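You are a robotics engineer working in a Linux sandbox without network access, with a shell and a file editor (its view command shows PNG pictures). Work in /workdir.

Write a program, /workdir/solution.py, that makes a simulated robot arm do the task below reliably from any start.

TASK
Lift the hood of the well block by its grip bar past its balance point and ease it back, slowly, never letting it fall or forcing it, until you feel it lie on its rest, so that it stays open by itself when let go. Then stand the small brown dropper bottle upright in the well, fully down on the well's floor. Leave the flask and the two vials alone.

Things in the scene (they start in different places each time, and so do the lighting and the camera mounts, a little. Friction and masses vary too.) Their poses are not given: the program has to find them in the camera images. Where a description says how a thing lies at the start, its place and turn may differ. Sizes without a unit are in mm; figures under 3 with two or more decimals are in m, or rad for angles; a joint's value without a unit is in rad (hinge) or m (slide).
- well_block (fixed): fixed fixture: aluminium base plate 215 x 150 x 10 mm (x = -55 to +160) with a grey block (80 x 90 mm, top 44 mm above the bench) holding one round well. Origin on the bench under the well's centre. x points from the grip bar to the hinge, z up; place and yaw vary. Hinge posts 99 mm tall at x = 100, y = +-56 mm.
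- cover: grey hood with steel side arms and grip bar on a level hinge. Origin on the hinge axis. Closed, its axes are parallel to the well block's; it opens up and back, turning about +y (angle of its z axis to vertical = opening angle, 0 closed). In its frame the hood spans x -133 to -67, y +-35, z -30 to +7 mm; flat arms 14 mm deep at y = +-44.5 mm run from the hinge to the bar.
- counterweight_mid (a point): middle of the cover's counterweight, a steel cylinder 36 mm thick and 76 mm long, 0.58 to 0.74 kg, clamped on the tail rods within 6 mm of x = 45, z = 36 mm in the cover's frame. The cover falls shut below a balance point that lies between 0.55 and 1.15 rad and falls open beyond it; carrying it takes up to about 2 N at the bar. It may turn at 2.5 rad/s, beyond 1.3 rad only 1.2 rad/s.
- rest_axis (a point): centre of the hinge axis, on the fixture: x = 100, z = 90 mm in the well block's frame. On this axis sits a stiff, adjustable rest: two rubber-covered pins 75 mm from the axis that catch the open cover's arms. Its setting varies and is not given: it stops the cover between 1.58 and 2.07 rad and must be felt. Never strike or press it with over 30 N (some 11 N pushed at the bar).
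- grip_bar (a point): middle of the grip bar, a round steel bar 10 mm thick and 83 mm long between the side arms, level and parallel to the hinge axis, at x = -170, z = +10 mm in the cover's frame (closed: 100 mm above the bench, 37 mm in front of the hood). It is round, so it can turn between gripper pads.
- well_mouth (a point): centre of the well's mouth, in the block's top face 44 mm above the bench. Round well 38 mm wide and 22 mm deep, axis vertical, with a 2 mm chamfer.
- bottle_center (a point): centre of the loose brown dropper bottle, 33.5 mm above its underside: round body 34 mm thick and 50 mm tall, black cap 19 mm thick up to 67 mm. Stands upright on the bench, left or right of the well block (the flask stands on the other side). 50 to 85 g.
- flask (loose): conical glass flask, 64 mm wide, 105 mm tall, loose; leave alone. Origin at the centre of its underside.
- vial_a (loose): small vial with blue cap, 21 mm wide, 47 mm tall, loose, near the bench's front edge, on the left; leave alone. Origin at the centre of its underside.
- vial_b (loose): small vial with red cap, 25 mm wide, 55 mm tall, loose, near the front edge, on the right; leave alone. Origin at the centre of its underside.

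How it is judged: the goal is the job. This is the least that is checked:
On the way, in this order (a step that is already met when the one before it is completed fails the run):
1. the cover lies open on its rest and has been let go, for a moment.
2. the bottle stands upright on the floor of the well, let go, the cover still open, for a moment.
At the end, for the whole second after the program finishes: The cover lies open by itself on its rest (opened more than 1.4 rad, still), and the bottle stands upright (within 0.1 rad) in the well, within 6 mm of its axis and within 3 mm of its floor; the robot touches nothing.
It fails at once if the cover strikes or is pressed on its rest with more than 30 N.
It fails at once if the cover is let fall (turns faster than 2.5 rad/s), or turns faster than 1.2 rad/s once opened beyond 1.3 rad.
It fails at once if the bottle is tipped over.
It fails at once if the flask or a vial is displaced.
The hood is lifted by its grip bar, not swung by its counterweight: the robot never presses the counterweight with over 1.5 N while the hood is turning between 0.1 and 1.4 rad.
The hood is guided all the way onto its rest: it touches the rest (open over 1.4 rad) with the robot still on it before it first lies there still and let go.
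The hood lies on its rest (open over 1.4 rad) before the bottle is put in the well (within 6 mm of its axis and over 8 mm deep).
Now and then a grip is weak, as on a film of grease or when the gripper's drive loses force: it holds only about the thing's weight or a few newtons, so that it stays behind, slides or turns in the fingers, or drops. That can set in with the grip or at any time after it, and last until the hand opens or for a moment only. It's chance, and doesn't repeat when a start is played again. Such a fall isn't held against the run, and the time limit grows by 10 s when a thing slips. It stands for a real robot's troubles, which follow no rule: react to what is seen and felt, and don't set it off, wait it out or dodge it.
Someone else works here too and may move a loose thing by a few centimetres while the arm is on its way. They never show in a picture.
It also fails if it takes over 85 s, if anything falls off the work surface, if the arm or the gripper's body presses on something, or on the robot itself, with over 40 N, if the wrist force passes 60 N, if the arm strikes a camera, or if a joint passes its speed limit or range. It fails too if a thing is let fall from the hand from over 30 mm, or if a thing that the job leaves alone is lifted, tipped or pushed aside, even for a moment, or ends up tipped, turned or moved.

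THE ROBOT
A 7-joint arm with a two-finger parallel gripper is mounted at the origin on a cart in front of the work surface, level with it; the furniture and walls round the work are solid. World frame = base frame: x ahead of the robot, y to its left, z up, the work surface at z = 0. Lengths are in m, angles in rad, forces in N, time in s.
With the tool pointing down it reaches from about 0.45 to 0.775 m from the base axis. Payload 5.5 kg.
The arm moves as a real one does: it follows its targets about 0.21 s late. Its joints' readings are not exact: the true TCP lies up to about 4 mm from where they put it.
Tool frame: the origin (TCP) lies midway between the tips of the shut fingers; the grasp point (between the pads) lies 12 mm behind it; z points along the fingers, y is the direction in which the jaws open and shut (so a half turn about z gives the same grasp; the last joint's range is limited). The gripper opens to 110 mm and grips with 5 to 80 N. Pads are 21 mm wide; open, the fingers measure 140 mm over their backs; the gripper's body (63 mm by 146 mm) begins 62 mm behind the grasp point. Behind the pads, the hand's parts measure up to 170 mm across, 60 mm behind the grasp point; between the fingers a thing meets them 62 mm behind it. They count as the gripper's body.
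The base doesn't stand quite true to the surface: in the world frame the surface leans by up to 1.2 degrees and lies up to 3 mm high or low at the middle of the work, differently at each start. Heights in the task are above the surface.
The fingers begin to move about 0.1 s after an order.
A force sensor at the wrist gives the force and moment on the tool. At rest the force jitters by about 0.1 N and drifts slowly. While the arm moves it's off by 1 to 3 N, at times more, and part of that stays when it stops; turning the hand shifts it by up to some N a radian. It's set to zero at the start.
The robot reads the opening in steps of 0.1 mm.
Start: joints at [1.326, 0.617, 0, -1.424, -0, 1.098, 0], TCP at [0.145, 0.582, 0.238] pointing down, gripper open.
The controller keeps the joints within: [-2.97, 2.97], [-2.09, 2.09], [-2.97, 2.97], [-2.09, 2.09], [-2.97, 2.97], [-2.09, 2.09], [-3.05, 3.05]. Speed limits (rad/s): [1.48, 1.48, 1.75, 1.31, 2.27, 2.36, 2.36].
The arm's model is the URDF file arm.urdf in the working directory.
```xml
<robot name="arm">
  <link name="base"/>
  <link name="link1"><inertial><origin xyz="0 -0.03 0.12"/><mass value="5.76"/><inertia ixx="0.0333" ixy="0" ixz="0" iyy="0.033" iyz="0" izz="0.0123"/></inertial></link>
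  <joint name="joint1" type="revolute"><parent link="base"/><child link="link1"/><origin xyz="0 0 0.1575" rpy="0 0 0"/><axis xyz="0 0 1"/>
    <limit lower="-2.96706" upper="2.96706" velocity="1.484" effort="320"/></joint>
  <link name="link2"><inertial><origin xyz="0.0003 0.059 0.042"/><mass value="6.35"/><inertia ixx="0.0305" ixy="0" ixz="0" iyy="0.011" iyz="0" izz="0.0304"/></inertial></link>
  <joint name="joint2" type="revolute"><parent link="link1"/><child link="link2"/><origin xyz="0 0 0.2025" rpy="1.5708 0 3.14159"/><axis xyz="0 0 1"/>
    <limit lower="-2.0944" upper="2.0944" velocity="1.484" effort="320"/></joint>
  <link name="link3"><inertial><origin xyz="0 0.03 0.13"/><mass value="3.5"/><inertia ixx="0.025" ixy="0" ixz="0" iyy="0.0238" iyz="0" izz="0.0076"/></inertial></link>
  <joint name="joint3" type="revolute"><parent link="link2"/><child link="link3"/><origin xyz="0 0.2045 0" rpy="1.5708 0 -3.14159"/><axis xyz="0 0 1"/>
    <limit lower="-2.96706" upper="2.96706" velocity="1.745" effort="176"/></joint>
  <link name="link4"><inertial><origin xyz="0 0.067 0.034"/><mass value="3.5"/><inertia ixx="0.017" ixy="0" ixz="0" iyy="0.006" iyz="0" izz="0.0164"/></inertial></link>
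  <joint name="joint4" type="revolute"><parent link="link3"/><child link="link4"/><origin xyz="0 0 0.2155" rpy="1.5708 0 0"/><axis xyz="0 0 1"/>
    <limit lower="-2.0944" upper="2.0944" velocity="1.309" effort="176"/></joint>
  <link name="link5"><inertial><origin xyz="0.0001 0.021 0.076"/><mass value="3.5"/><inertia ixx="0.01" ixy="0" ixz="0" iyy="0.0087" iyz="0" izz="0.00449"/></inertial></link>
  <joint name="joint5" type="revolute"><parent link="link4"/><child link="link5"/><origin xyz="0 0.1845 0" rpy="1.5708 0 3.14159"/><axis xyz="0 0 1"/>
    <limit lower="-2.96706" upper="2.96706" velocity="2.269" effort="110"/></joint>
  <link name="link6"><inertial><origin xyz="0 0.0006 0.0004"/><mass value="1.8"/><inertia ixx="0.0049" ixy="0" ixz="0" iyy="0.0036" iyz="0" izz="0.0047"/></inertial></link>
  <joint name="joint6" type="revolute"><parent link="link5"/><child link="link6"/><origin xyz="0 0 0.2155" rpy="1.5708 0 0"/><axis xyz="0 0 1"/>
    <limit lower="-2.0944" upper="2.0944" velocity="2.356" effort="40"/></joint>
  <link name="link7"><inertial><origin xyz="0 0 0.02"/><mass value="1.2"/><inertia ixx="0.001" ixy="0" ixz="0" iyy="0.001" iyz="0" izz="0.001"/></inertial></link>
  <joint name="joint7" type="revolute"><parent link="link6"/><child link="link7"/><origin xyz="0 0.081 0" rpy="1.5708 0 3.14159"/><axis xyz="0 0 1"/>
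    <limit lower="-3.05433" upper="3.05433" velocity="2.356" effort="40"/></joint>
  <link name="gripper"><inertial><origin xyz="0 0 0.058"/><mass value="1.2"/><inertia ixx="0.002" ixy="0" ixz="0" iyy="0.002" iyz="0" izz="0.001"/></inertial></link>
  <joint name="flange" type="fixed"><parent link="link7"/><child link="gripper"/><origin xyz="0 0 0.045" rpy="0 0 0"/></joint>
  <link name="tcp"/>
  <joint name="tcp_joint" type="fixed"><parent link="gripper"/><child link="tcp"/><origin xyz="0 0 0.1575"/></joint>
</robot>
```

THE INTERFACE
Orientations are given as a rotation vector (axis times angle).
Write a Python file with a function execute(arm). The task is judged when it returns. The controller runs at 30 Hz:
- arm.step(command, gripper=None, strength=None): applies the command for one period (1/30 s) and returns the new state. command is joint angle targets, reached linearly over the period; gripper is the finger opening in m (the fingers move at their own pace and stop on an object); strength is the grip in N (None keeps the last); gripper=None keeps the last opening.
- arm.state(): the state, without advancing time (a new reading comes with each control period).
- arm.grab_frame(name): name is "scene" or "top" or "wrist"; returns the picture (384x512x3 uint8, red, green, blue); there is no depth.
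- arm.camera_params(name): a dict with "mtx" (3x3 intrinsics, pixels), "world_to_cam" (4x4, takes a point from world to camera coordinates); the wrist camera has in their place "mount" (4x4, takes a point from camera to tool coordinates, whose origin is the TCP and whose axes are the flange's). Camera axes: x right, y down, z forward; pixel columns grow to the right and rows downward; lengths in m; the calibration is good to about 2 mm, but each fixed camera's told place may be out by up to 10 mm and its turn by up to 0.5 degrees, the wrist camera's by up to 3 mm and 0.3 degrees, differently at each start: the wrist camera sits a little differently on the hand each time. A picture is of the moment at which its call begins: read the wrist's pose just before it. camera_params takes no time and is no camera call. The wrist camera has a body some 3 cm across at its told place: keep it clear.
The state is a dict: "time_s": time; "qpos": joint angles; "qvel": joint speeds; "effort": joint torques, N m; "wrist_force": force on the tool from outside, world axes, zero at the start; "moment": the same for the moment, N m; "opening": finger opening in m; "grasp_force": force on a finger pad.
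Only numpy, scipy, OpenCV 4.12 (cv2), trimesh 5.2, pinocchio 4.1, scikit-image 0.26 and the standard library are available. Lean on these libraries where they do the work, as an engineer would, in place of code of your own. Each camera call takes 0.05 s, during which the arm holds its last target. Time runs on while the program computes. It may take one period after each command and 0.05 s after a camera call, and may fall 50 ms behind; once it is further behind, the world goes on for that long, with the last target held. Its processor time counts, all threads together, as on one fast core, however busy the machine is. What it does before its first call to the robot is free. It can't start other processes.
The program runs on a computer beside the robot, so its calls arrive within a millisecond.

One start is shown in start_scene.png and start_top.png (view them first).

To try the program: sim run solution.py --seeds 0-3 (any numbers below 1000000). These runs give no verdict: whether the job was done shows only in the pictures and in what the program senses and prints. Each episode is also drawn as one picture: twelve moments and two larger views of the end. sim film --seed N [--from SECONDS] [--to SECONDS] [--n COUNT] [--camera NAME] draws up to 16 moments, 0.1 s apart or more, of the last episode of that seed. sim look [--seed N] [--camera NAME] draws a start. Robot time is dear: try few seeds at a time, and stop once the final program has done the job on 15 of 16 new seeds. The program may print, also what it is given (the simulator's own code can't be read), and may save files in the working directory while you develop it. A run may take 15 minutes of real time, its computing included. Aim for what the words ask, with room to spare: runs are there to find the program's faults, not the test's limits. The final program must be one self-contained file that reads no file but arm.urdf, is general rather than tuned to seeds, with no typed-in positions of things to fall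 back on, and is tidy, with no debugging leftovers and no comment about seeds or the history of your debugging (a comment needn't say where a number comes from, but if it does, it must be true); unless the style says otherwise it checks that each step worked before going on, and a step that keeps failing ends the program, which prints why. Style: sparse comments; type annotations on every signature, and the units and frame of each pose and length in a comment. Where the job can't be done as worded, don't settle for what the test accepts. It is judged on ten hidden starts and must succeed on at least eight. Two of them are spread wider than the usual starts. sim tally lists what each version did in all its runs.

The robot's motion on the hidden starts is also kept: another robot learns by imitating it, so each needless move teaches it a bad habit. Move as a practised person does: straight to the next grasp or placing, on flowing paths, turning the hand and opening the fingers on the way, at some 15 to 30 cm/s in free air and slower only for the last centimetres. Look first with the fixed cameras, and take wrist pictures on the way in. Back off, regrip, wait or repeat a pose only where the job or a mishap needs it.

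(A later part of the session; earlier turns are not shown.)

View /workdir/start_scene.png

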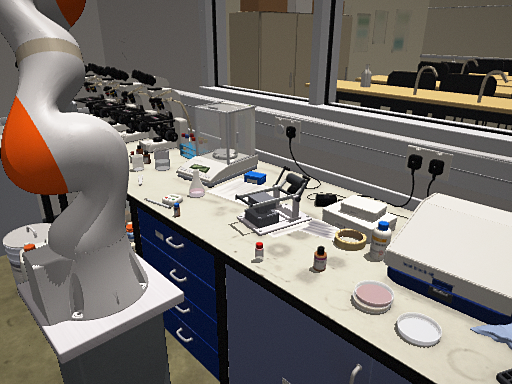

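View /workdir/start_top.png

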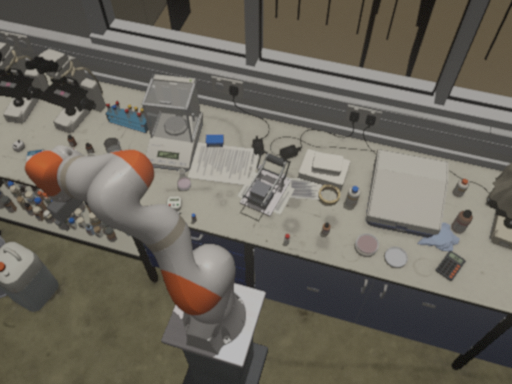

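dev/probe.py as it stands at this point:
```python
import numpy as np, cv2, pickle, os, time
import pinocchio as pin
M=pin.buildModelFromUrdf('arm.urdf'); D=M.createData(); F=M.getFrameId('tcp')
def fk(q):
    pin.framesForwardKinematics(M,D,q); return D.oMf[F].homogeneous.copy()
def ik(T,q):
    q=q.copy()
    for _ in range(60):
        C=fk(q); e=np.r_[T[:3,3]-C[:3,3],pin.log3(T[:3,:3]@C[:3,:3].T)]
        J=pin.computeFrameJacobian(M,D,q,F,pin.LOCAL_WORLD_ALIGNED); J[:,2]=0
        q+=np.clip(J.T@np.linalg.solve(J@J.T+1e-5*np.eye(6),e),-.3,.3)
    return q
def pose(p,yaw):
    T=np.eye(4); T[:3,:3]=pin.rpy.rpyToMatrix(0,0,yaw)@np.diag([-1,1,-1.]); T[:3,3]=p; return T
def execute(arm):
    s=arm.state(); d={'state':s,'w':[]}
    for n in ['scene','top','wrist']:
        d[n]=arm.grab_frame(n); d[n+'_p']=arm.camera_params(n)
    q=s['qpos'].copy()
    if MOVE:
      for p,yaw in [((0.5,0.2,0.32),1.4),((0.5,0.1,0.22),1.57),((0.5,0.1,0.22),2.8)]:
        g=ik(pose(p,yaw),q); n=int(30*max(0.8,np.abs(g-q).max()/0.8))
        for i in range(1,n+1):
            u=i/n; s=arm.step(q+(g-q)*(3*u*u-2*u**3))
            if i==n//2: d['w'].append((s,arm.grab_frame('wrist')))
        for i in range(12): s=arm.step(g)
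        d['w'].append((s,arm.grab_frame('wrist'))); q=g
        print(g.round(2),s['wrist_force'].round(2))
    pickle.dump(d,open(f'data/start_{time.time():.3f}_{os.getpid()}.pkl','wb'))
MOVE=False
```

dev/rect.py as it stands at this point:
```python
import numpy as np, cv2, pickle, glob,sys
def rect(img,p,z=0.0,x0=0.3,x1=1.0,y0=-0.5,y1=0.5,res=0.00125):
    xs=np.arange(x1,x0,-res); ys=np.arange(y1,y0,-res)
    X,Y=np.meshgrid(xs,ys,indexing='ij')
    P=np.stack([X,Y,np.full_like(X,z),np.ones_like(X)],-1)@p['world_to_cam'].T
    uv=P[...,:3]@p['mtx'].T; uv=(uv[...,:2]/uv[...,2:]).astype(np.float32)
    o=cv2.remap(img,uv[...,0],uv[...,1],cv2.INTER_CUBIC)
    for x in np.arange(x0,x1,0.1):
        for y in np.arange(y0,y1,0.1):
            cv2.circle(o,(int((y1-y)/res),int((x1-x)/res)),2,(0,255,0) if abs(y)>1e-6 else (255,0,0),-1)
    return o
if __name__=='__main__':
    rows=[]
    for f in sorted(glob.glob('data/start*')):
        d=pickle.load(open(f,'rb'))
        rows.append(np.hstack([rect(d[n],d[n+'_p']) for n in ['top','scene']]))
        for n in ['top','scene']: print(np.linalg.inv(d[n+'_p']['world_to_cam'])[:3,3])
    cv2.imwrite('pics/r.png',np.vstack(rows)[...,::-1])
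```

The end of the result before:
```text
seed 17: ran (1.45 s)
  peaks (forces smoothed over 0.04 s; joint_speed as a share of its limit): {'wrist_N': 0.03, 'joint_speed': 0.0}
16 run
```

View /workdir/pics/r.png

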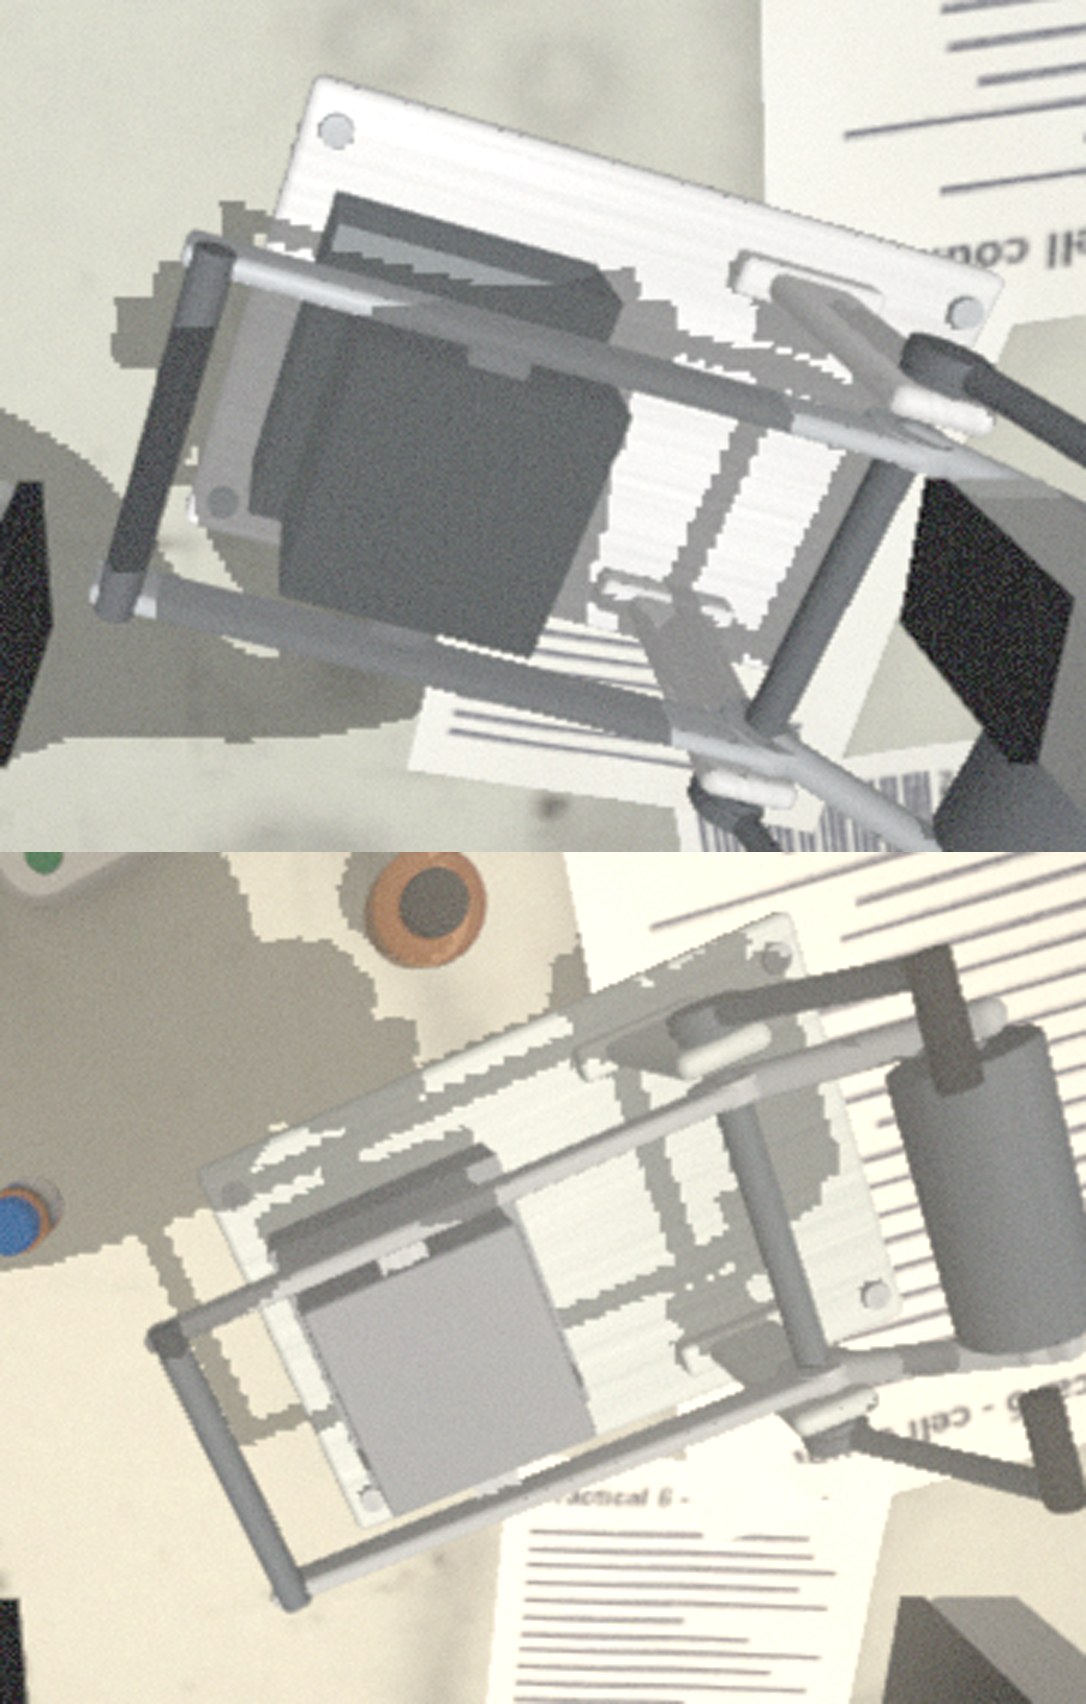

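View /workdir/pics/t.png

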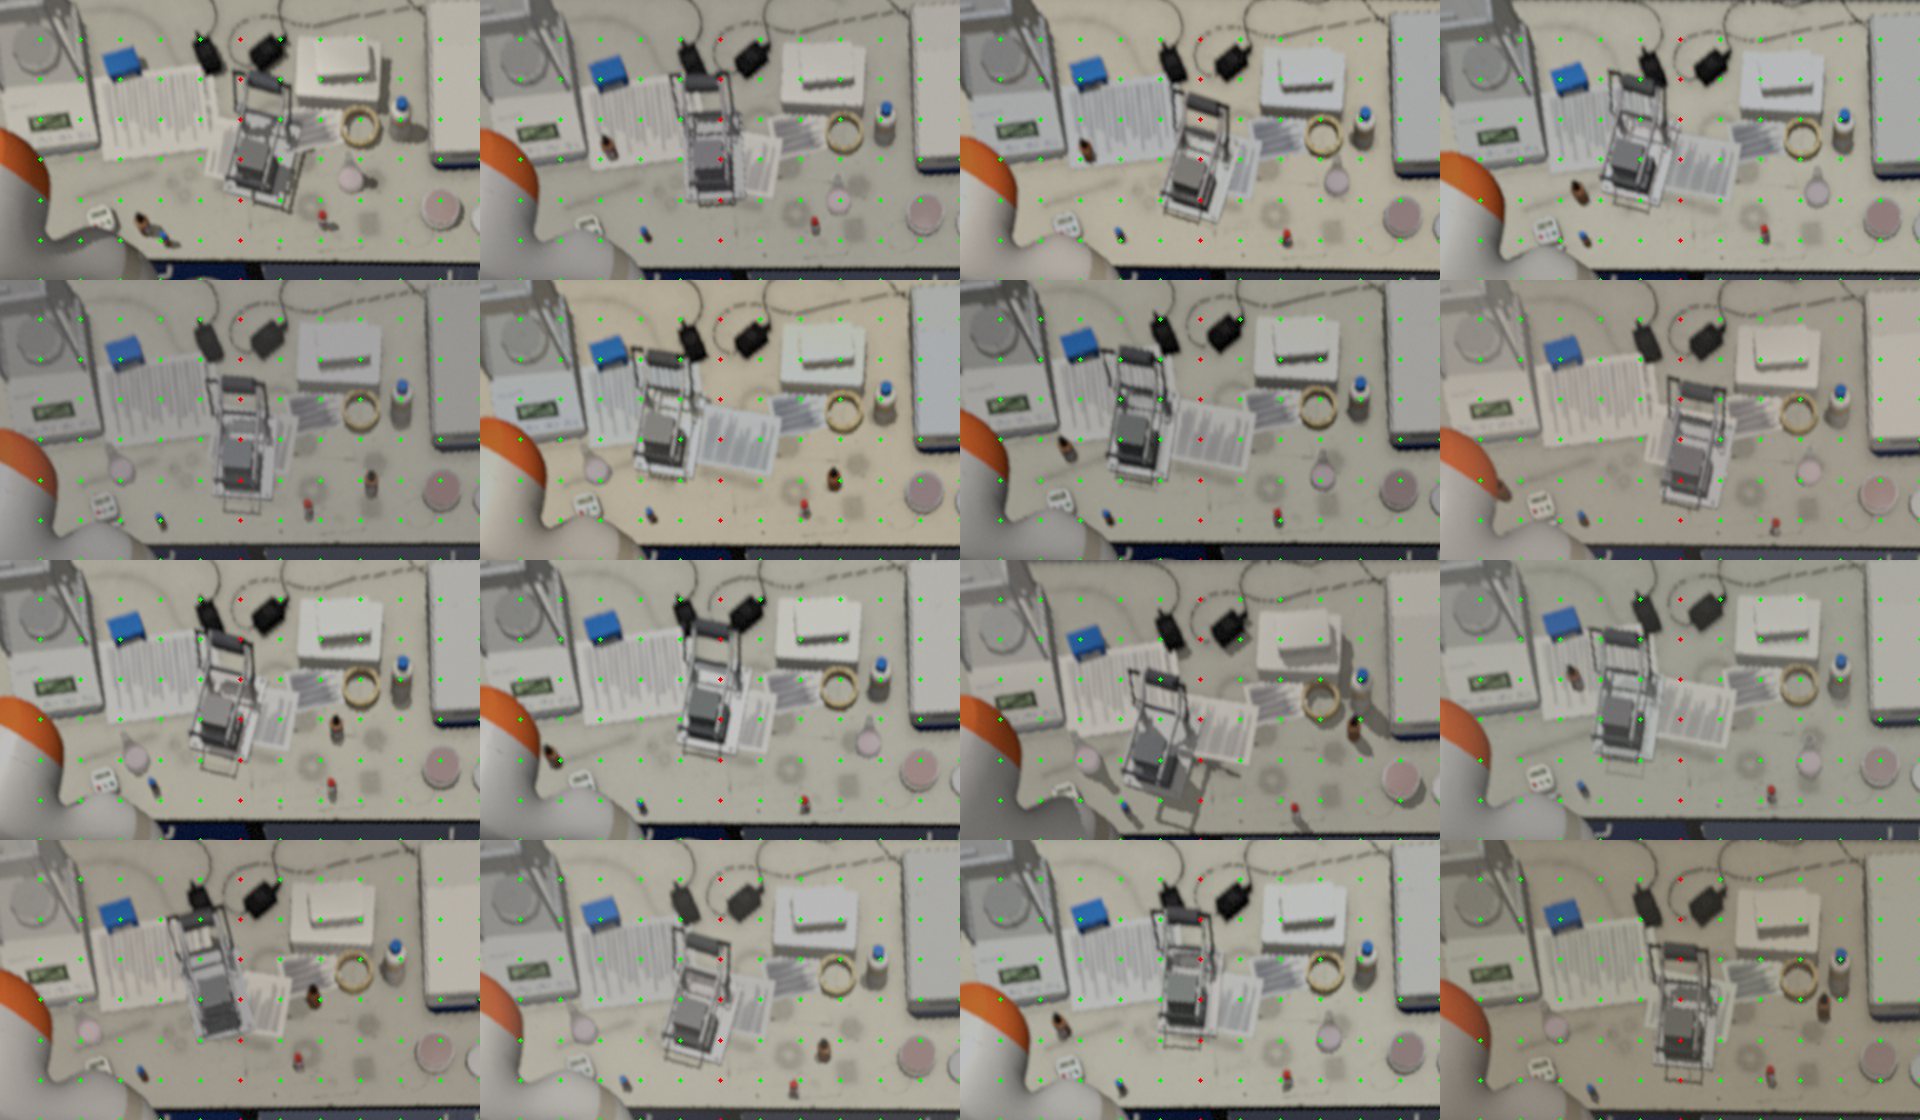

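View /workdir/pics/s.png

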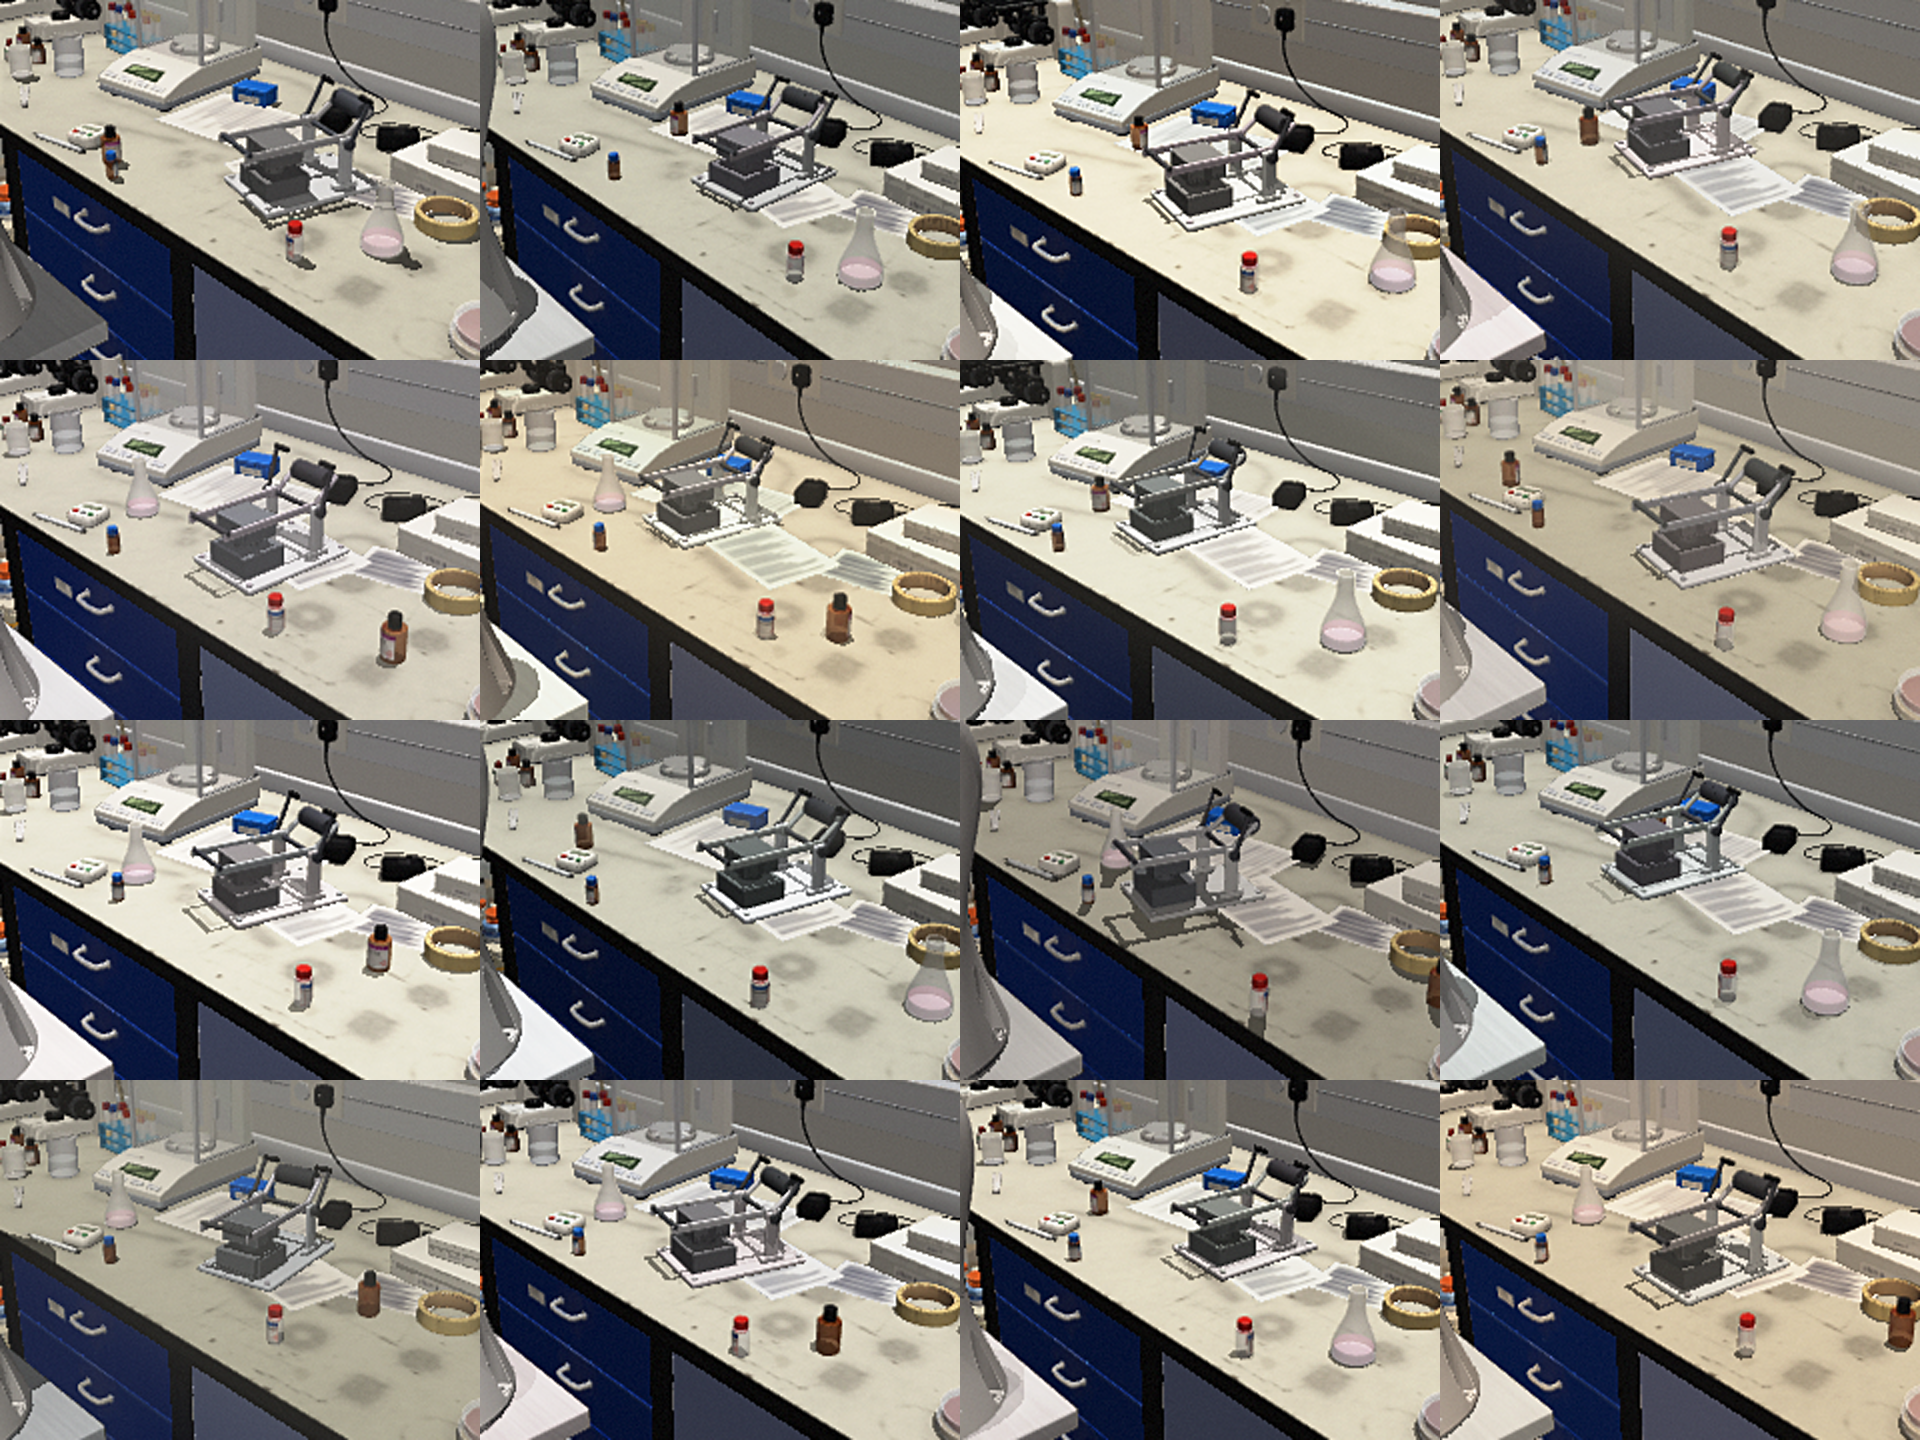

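```bash
cd /workdir; cat > dev/vis.py <<'E'
from __future__ import annotations

import itertools
from dataclasses import dataclass
from typing import Any, Callable, Iterator

import cv2
import numpy as np
import pinocchio as pin
from scipy.interpolate import CubicSpline

cv2.setNumThreads(1)
Array = np.ndarray
X, Y, Z = np.eye(3)


def pose(place: Any = (0, 0, 0), turn: Any = (0, 0, 0)) -> Array:
    """4x4 pose from a place (m) and a rotation vector (rad), both in the parent frame."""
    return pin.SE3(pin.exp3(np.array(turn, float)), np.array(place, float)).homogeneous


def apply(frame: Array, points: Any) -> Array:
    """Points (m) taken from a frame to its parent."""
    return np.asarray(points) @ frame[:3, :3].T + frame[:3, 3]


def unit(vectors: Array) -> Array:
    return vectors / (np.linalg.norm(vectors, axis=-1, keepdims=True) + 1e-12)


@dataclass
class Solid:
    """A box, or a cylinder about its own z; pose in the model's frame, half sizes in m."""
    frame: Array
    half: Array
    grey: float
    round: bool = False
    traced: bool = True


def box(low: Any, high: Any, grey: float, frame: Array = np.eye(4), traced: bool = True) -> Solid:
    """Box between two corners, in mm in the given frame."""
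    low, high = np.array(low) / 1000, np.array(high) / 1000
    return Solid(frame @ pose((low + high) / 2), np.abs(high - low) / 2, grey, False, traced)


def rod(middle: Any, radius: float, length: float, grey: float, frame: Array = np.eye(4),
        traced: bool = True) -> Solid:
    """Cylinder along y of the given frame; middle, radius and length in mm in that frame."""
    return Solid(frame @ pose(np.array(middle) / 1000, X * np.pi / 2),
                 np.array([radius, radius, length / 2]) / 1000, grey, True, traced)

HINGE = np.array([0.100, 0.0, 0.090])

def fixture_model(angle: float) -> list[Solid]:
    cover = pose(HINGE, Y * angle)
    arms = cover @ pose(turn=Y * np.arctan2(10, 170))
    tail = cover @ pose(turn=-Y * np.arctan2(36, 45))
    solids = [box((-55, -75, 0), (160, 75, 10), 0.9),
              box((-40, -45, 10), (40, 45, 44), 0.25),
              box((-133, -35, -30), (-67, 35, 7), 0.35, cover),
              rod((-170, 0, 10), 5, 95, 0.3, cover),
              rod((0, 0, 0), 6, 83, 0.35, cover),
              rod((45, 0, 36), 18, 76, 0.25, cover, traced=False)]
    for side in (-1, 1):
        solids += [box((-175, side * 41.5, -7), (0, side * 47.5, 7), 0.5, arms),
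                   box((0, side * 40, -5), (75, side * 49, 5), 0.5, tail, traced=False),
                   box((88, side * 52, 10), (112, side * 60, 99), 0.55, traced=False)]
    return solids


def cast(solids: list[Solid], eye: Array, targets: Array, shrink: float = 0.0) -> Array:
    """Share of the way from eye to each target (m, model frame) at which each solid's box is hit."""
    turns = np.array([s.frame[:3, :3] for s in solids])
    places = np.array([s.frame[:3, 3] for s in solids])
    halves = np.array([s.half * ((0.9, 0.9, 1) if s.round else 1) for s in solids]) - shrink
    origins = np.einsum('si,sij->sj', eye - places, turns)[..., None]
    rays = turns.transpose(0, 2, 1) @ (targets - eye).T + 1e-12
    a, b = (-halves[..., None] - origins) / rays, (halves[..., None] - origins) / rays
    enter, leave = np.minimum(a, b).max(1), np.maximum(a, b).min(1)
    return np.where((enter < leave) & (enter > 0), enter, np.inf)


def outline(solids: list[Solid], eye: Array, spacing: float, hiding: list[Solid] = ()) -> tuple[Array, Array]:
    """Visible edge points and their tangents; eye, spacing and points in m, model frame."""
    points, tangents, owners = [], [], []
    for index, solid in enumerate(solids):
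        if not solid.traced:
            continue
        half, local_eye = solid.half, apply(np.linalg.inv(solid.frame), eye)
        lines = []
        if solid.round:
            toward = np.arctan2(local_eye[1], local_eye[0])
            spread = np.arccos(min(1.0, half[0] / np.hypot(*local_eye[:2])))
            lines = [(half[0] * np.array([np.cos(a), np.sin(a), 0]), 2) for a in (toward - spread, toward + spread)]
        else:
            for axis, a, b in itertools.product(range(3), (-1, 1), (-1, 1)):
                signs = np.roll([0, a, b], axis)
                if (signs * local_eye > half).any():
                    lines.append((signs * half, axis))
        for middle, axis in lines:
            count = int(2 * half[axis] / spacing)
            along = (np.arange(count) - (count - 1) / 2) * spacing
            points.append(apply(solid.frame, middle + np.outer(along, np.eye(3)[axis])))
            tangents.append(np.tile(solid.frame[:3, axis], (count, 1)))
            owners += [index] * count
    points, tangents = np.vstack(points), np.vstack(tangents)
    hits = cast(solids + list(hiding), eye, points, 0.0003)
    hits[owners, np.arange(len(points))] = np.inf
    seen = hits.min(0) > 1
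    return points[seen], tangents[seen]


class View:
    def __init__(self, image: Array, matrix: Array, camera: Array) -> None:
        self.image, self.matrix, self.camera = image, matrix, camera
        self.grey = cv2.cvtColor(image.astype(np.float32), cv2.COLOR_RGB2GRAY)

    def eye(self, frame: Array) -> Array:
        return apply(np.linalg.inv(frame), self.camera[:3, 3])

    def project(self, points: Array) -> Array:
        seen = apply(np.linalg.inv(self.camera), points) @ self.matrix.T
        return seen[..., :2] / np.maximum(seen[..., 2:], 1e-3)

    def inside(self, pixels: Array, margin: float = 3) -> Array:
        return ((pixels > margin) & (pixels < np.array(self.grey.shape[::-1]) - 1 - margin)).all(-1)


def sample(image: Array, pixels: Array) -> Array:
    """Image values at a 2-D grid of pixel positions."""
    return cv2.remap(image, pixels.astype(np.float32), None, cv2.INTER_LINEAR, borderMode=cv2.BORDER_REPLICATE)


def likeness(view: View, solids: list[Solid], frame: Array, shifts: Array, spacing: float) -> Array:
    """Correlation of the picture with the model drawn at frame, moved by each shift (m, world)."""
    eye = view.eye(frame)
    corners = np.vstack([apply(s.frame, np.array(list(itertools.product((-1, 1), repeat=3))) * (s.half + 0.012)) for s in solids])
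    hull = cv2.convexHull(view.project(apply(frame, corners)).astype(np.int32))
    mask = cv2.fillConvexPoly(np.zeros(view.grey.shape, np.uint8), hull, 1)
    rows, columns = np.nonzero(mask[::spacing, ::spacing])
    rays = np.c_[columns * spacing, rows * spacing, np.ones(len(rows))] @ np.linalg.inv(view.matrix).T
    rays = rays @ (frame[:3, :3].T @ view.camera[:3, :3]).T
    hits = np.vstack([cast(solids, eye, eye + rays), -eye[2] / rays[:, 2]])
    drawn = np.array([s.grey for s in solids] + [0.8], np.float32)[hits.argmin(0)]
    points = apply(frame, eye + rays * hits.min(0)[:, None])
    to_pixels = view.matrix @ np.linalg.inv(view.camera)[:3]
    seen = (points @ to_pixels[:, :3].T + to_pixels[:, 3]).astype(np.float32)
    moved = (shifts @ to_pixels[:, :3].T).astype(np.float32)
    u, v, w = (moved[:, i, None] + seen[:, i] for i in range(3))
    values = cv2.remap(cv2.GaussianBlur(view.grey, (0, 0), spacing / 3), u / w, v / w, cv2.INTER_LINEAR, borderMode=cv2.BORDER_REPLICATE)
    values -= values.mean(1, keepdims=True)
    return values @ unit(drawn - drawn.mean()) / (np.sqrt(np.einsum('ij,ij->i', values, values)) + 1e-6)


def grid(xs: Array, ys: Array) -> Array:
    return np.stack(np.meshgrid(xs, ys, [0.0], indexing='ij'), -1).reshape(-1, 3)


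def find_fixture(views):
    solids = fixture_model(0.0)
    place, yaw = np.array([0.58, 0.0, 0.0]), 0.0
    for dx, dy, step, yaws, spacing in ((0.2, 0.36, 0.015, np.linspace(-0.8, 0.8, 9), 3), (0.024, 0.024, 0.004, np.linspace(-0.16, 0.16, 9), 2)):
        shifts = grid(np.arange(-dx, dx + 1e-6, step), np.arange(-dy, dy + 1e-6, step))
        scores = np.array([np.mean([likeness(v, solids, pose(place, Z * (yaw + a)), shifts, spacing) for v in views], 0) for a in yaws])
        i, j = np.unravel_index(scores.argmax(), scores.shape)
        far = np.linalg.norm(shifts-shifts[j],axis=1)>0.05
        if far.any(): print('  first',scores.max().round(2),'second',scores[:,far].max().round(2),end=' ')
        place, yaw = place + shifts[j], yaw + yaws[i]
    return pose(place, Z * yaw), scores.max()


def edge_terms(view, frame, points, tangents):
    """Pixels, image normals and the normals' shift (px) per motion of the model (m, rad; model frame)."""
    pixels = view.project(apply(frame, points))
    slopes = np.stack([view.project(apply(frame, points + 1e-5 * axis)) - pixels for axis in np.eye(3)], -1) / 1e-5
    along = unit(np.einsum('nij,nj->ni', slopes, tangents))
    normals = np.c_[-along[:, 1], along[:, 0]]
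    push = np.einsum('ni,nij->nj', normals, slopes)
    keep = view.inside(pixels)
    return pixels[keep], normals[keep], np.c_[push, np.cross(points, push)][keep]


def edge_profiles(view, pixels, normals, reach):
    """Edge contrast across each edge point, for offsets of -reach to +reach px."""
    offsets = np.arange(-reach - 1, reach + 2)[None, :, None] * normals[:, None]
    along = np.c_[normals[:, 1], -normals[:, 0]][:, None]
    values = sum(sample(view.grey, pixels[:, None] + offsets + k * along) for k in (-2, -1, 0, 1, 2)) / 5
    return np.abs(values[:, 2:] - values[:, :-2]), values[:, 1:-1]


def fit_edges(view, trace, frame, spread, search=None):
    """Pose refined to lay traced edges on the picture's"""
    start = frame
    if search is not None:
        pixels, normals, jacobian = edge_terms(view, frame, *trace(frame))
        reach = 40
        slope, level = edge_profiles(view, pixels, normals, reach)
        strength = cv2.GaussianBlur(np.minimum(slope / (level + 20), 0.25), (7, 1), 1.5)
        index = np.clip(np.rint(search @ jacobian.T) + reach, 0, 2 * reach).astype(np.intp)
        best = search[strength.ravel()[index + np.arange(len(pixels)) * (2 * reach + 1)].mean(1).argmax()]
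        frame = frame @ pose(best[:3], best[3:])
    points, tangents = trace(frame)
    for reach in (6, 4, 3, 3):
        pixels, normals, jacobian = edge_terms(view, frame, points, tangents)
        if len(pixels) < 12:
            return start, 0.0
        slope, level = edge_profiles(view, pixels, normals, reach)
        offsets = np.arange(1 - reach, reach)
        left, mid, right = slope[:, :-2], slope[:, 1:-1], slope[:, 2:]
        peak = (mid >= left) & (mid > right) & (mid > 4)
        places = offsets + 0.5 * (left - right) / np.minimum(left - 2 * mid + right, -1e-6)
        strength = peak * np.minimum(mid / (level[:, 1:-1] + 20), 0.25) / 0.25
        moved = np.linalg.inv(start) @ frame
        moved = np.r_[moved[:3, 3], pin.log3(moved[:3, :3])]
        step = np.zeros(6)
        for width in (reach / 2, reach / 3, reach / 4):
            weights = strength * np.exp(-0.5 * ((places - (jacobian @ step)[:, None]) / width) ** 2)
            weights /= weights.sum(1, keepdims=True) + 0.2
            normal = jacobian.T * weights.sum(1) @ jacobian / 4 + np.diag(spread ** -2.0)
            step = np.linalg.solve(normal, jacobian.T @ (weights * places).sum(1) / 4 - moved / spread ** 2)
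        frame = frame @ pose(step[:3], step[3:])
    return frame, float((peak & (np.abs(places - (jacobian @ step)[:, None]) < 1.0)).any(1).mean())
E
cat > dev/t1.py <<'E'
import sys,pickle,glob,time; sys.path.insert(0,'dev')
from vis import *
from probe import fk
def draw(v,pts,s=2):
    im=cv2.resize((255*(np.clip(v.image/v.image.max(),0,1))**0.8).astype(np.uint8),None,fx=s,fy=s,interpolation=cv2.INTER_CUBIC)
    for p in v.project(pts):
        if np.abs(p).max()<2000: cv2.circle(im,tuple(np.rint((p+.5)*s-.5).astype(int).tolist()),1,(255,0,0),-1)
    return im
def fixed(d): return [View(d[n],d[n+'_p']['mtx'],np.linalg.inv(d[n+'_p']['world_to_cam'])) for n in('top','scene')]
def show(F): return (F[:3,3]*1000).round(1),pin.rpy.matrixToRpy(F[:3,:3]).round(3)
if __name__=='__main__':
  for f in sorted(glob.glob('data/start*')):
    d=pickle.load(open(f,'rb')); t=time.process_time(); F,s=find_fixture(fixed(d)); print(show(F),s,time.process_time()-t)
  ims=[]
  S=np.array([(x,y,0,0,0,a) for x in np.arange(-.02,.021,.0025) for y in np.arange(-.02,.021,.0025) for a in np.arange(-.09,.1,.03)])
  for f in sorted(glob.glob('data/fly/start*')):
    d=pickle.load(open(f,'rb')); F,s=find_fixture(fixed(d)); print(show(F),s)
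    for st,im in d['w'][1:]:
        v=View(im,d['wrist_p']['mtx'],fk(st['qpos'])@d['wrist_p']['mount']); m=fixture_model(0)
        tr=lambda F:outline(m,v.eye(F),0.005)
        t=time.process_time();G,q=fit_edges(v,tr,F,np.array([.01,.01,.005,.012,.012,.05]),S); print(show(G),round(q,2),time.process_time()-t)
        ims.append(draw(v,apply(G,tr(G)[0])))
  cv2.imwrite('pics/r.png',np.vstack([np.hstack([ims[2],ims[4]]),np.hstack([ims[6],ims[8]])])[...,::-1])
E
OMP_NUM_THREADS=1 python dev/t1.py
```

View /workdir/pics/r.png

```text
  first 0.47 second 0.41 (array([545., -49.,   0.]), array([ 0.  ,  0.  , -0.24])) 0.45754072 0.638684198
  first 0.58 second 0.44 (array([549.,  11.,   0.]), array([ 0.  , -0.  ,  0.04])) 0.56863123 0.3539191089999998
  first 0.66 second 0.41 (array([511.,  11.,   0.]), array([ 0.  ,  0.  , -0.36])) 0.68115246 0.32897830200000033
  first 0.58 second 0.4 (array([552., 112.,   0.]), array([ 0.  ,  0.  , -0.32])) 0.6290103 0.3366858370000001
  first 0.64 second 0.39 (array([507.,  -8.,   0.]), array([ 0.  ,  0.  , -0.12])) 0.6463623 0.33482322899999994
  first 0.58 second 0.39 (array([567., 131.,   0.]), array([ 0.  ,  0.  , -0.16])) 0.64056504 0.318667606
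  first 0.66 second 0.37 (array([560., 146.,   0.]), array([ 0.  ,  0.  , -0.16])) 0.6927665 0.31950134900000027
  first 0.69 second 0.35 (array([496., -30.,   0.]), array([ 0.  ,  0.  , -0.28])) 0.6794841 0.3401182190000003
  first 0.53 second 0.41 (array([553.,  45.,   0.]), array([ 0.  ,  0.  , -0.32])) 0.55123687 0.31986609600000016
  first 0.61 second 0.32 (array([575.,  19.,   0.]), array([ 0. ,  0. , -0.2])) 0.6338614 0.3357172119999996
  first 0.53 second 0.48 (array([466.,  94.,   0.]), array([ 0.  ,  0.  , -0.24])) 0.57593864 0.3121904879999997
  first 0.64 second 0.39 (array([556., 135.,   0.]), array([ 0.  ,  0.  , -0.16])) 0.64639616 0.32511492699999955
  first 0.61 second 0.4 (array([564.,  45.,   0.]), array([ 0.  , -0.  ,  0.16])) 0.59356356 0.30534420999999945
  first 0.56 second 0.32 (array([508.,  49.,   0.]), array([ 0.  ,  0.  , -0.36])) 0.5859375 0.3587637749999999
  first 0.51 second 0.44 (array([571.,  30.,   0.]), array([ 0.  ,  0.  , -0.08])) 0.5442618 0.3095327499999998
  first 0.66 second 0.36 (array([489., -15.,   0.]), array([ 0.  ,  0.  , -0.12])) 0.64121854 0.3523417879999995
  first 0.62 second 0.36 (array([515.,  34.,   0.]), array([ 0.  ,  0.  , -0.32])) 0.6533688
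(array([512.2,  39. ,   2.1]), array([ 0.008,  0.002, -0.305])) 0.62 0.16447223399999977
(array([512.5,  37.8,   1.3]), array([ 0.008, -0.   , -0.298])) 0.61 0.07683743000000032
(array([513.4,  37.2,   1.8]), array([ 0.004, -0.004, -0.295])) 0.64 0.06695016200000037
(array([514.5,  37.2,   1.7]), array([ 0.002, -0.003, -0.295])) 0.63 0.06457386299999968
(array([516. ,  38.9,   2.6]), array([ 0.001, -0.006, -0.289])) 0.66 0.035565371999998874
  first 0.58 second 0.44 (array([507., 165.,   0.]), array([ 0.  , -0.  ,  0.08])) 0.58062506
(array([519.6, 148.7,   0.7]), array([-0.007,  0.014,  0.178])) 0.38 0.06729119499999925
(array([5.198e+02, 1.479e+02, 5.000e-01]), array([-0.011,  0.01 ,  0.182])) 0.39 0.1060928479999994
(array([519.8, 151.3,   1.3]), array([-0.004,  0.002,  0.193])) 0.3 0.02743385499999995
(array([519.9, 155.6,   0.6]), array([-0.002, -0.006,  0.193])) 0.31 0.033256157000000286
(array([523.8, 148.4,   1.5]), array([-0.007,  0.004,  0.201])) 0.35 0.03389235000000035
```

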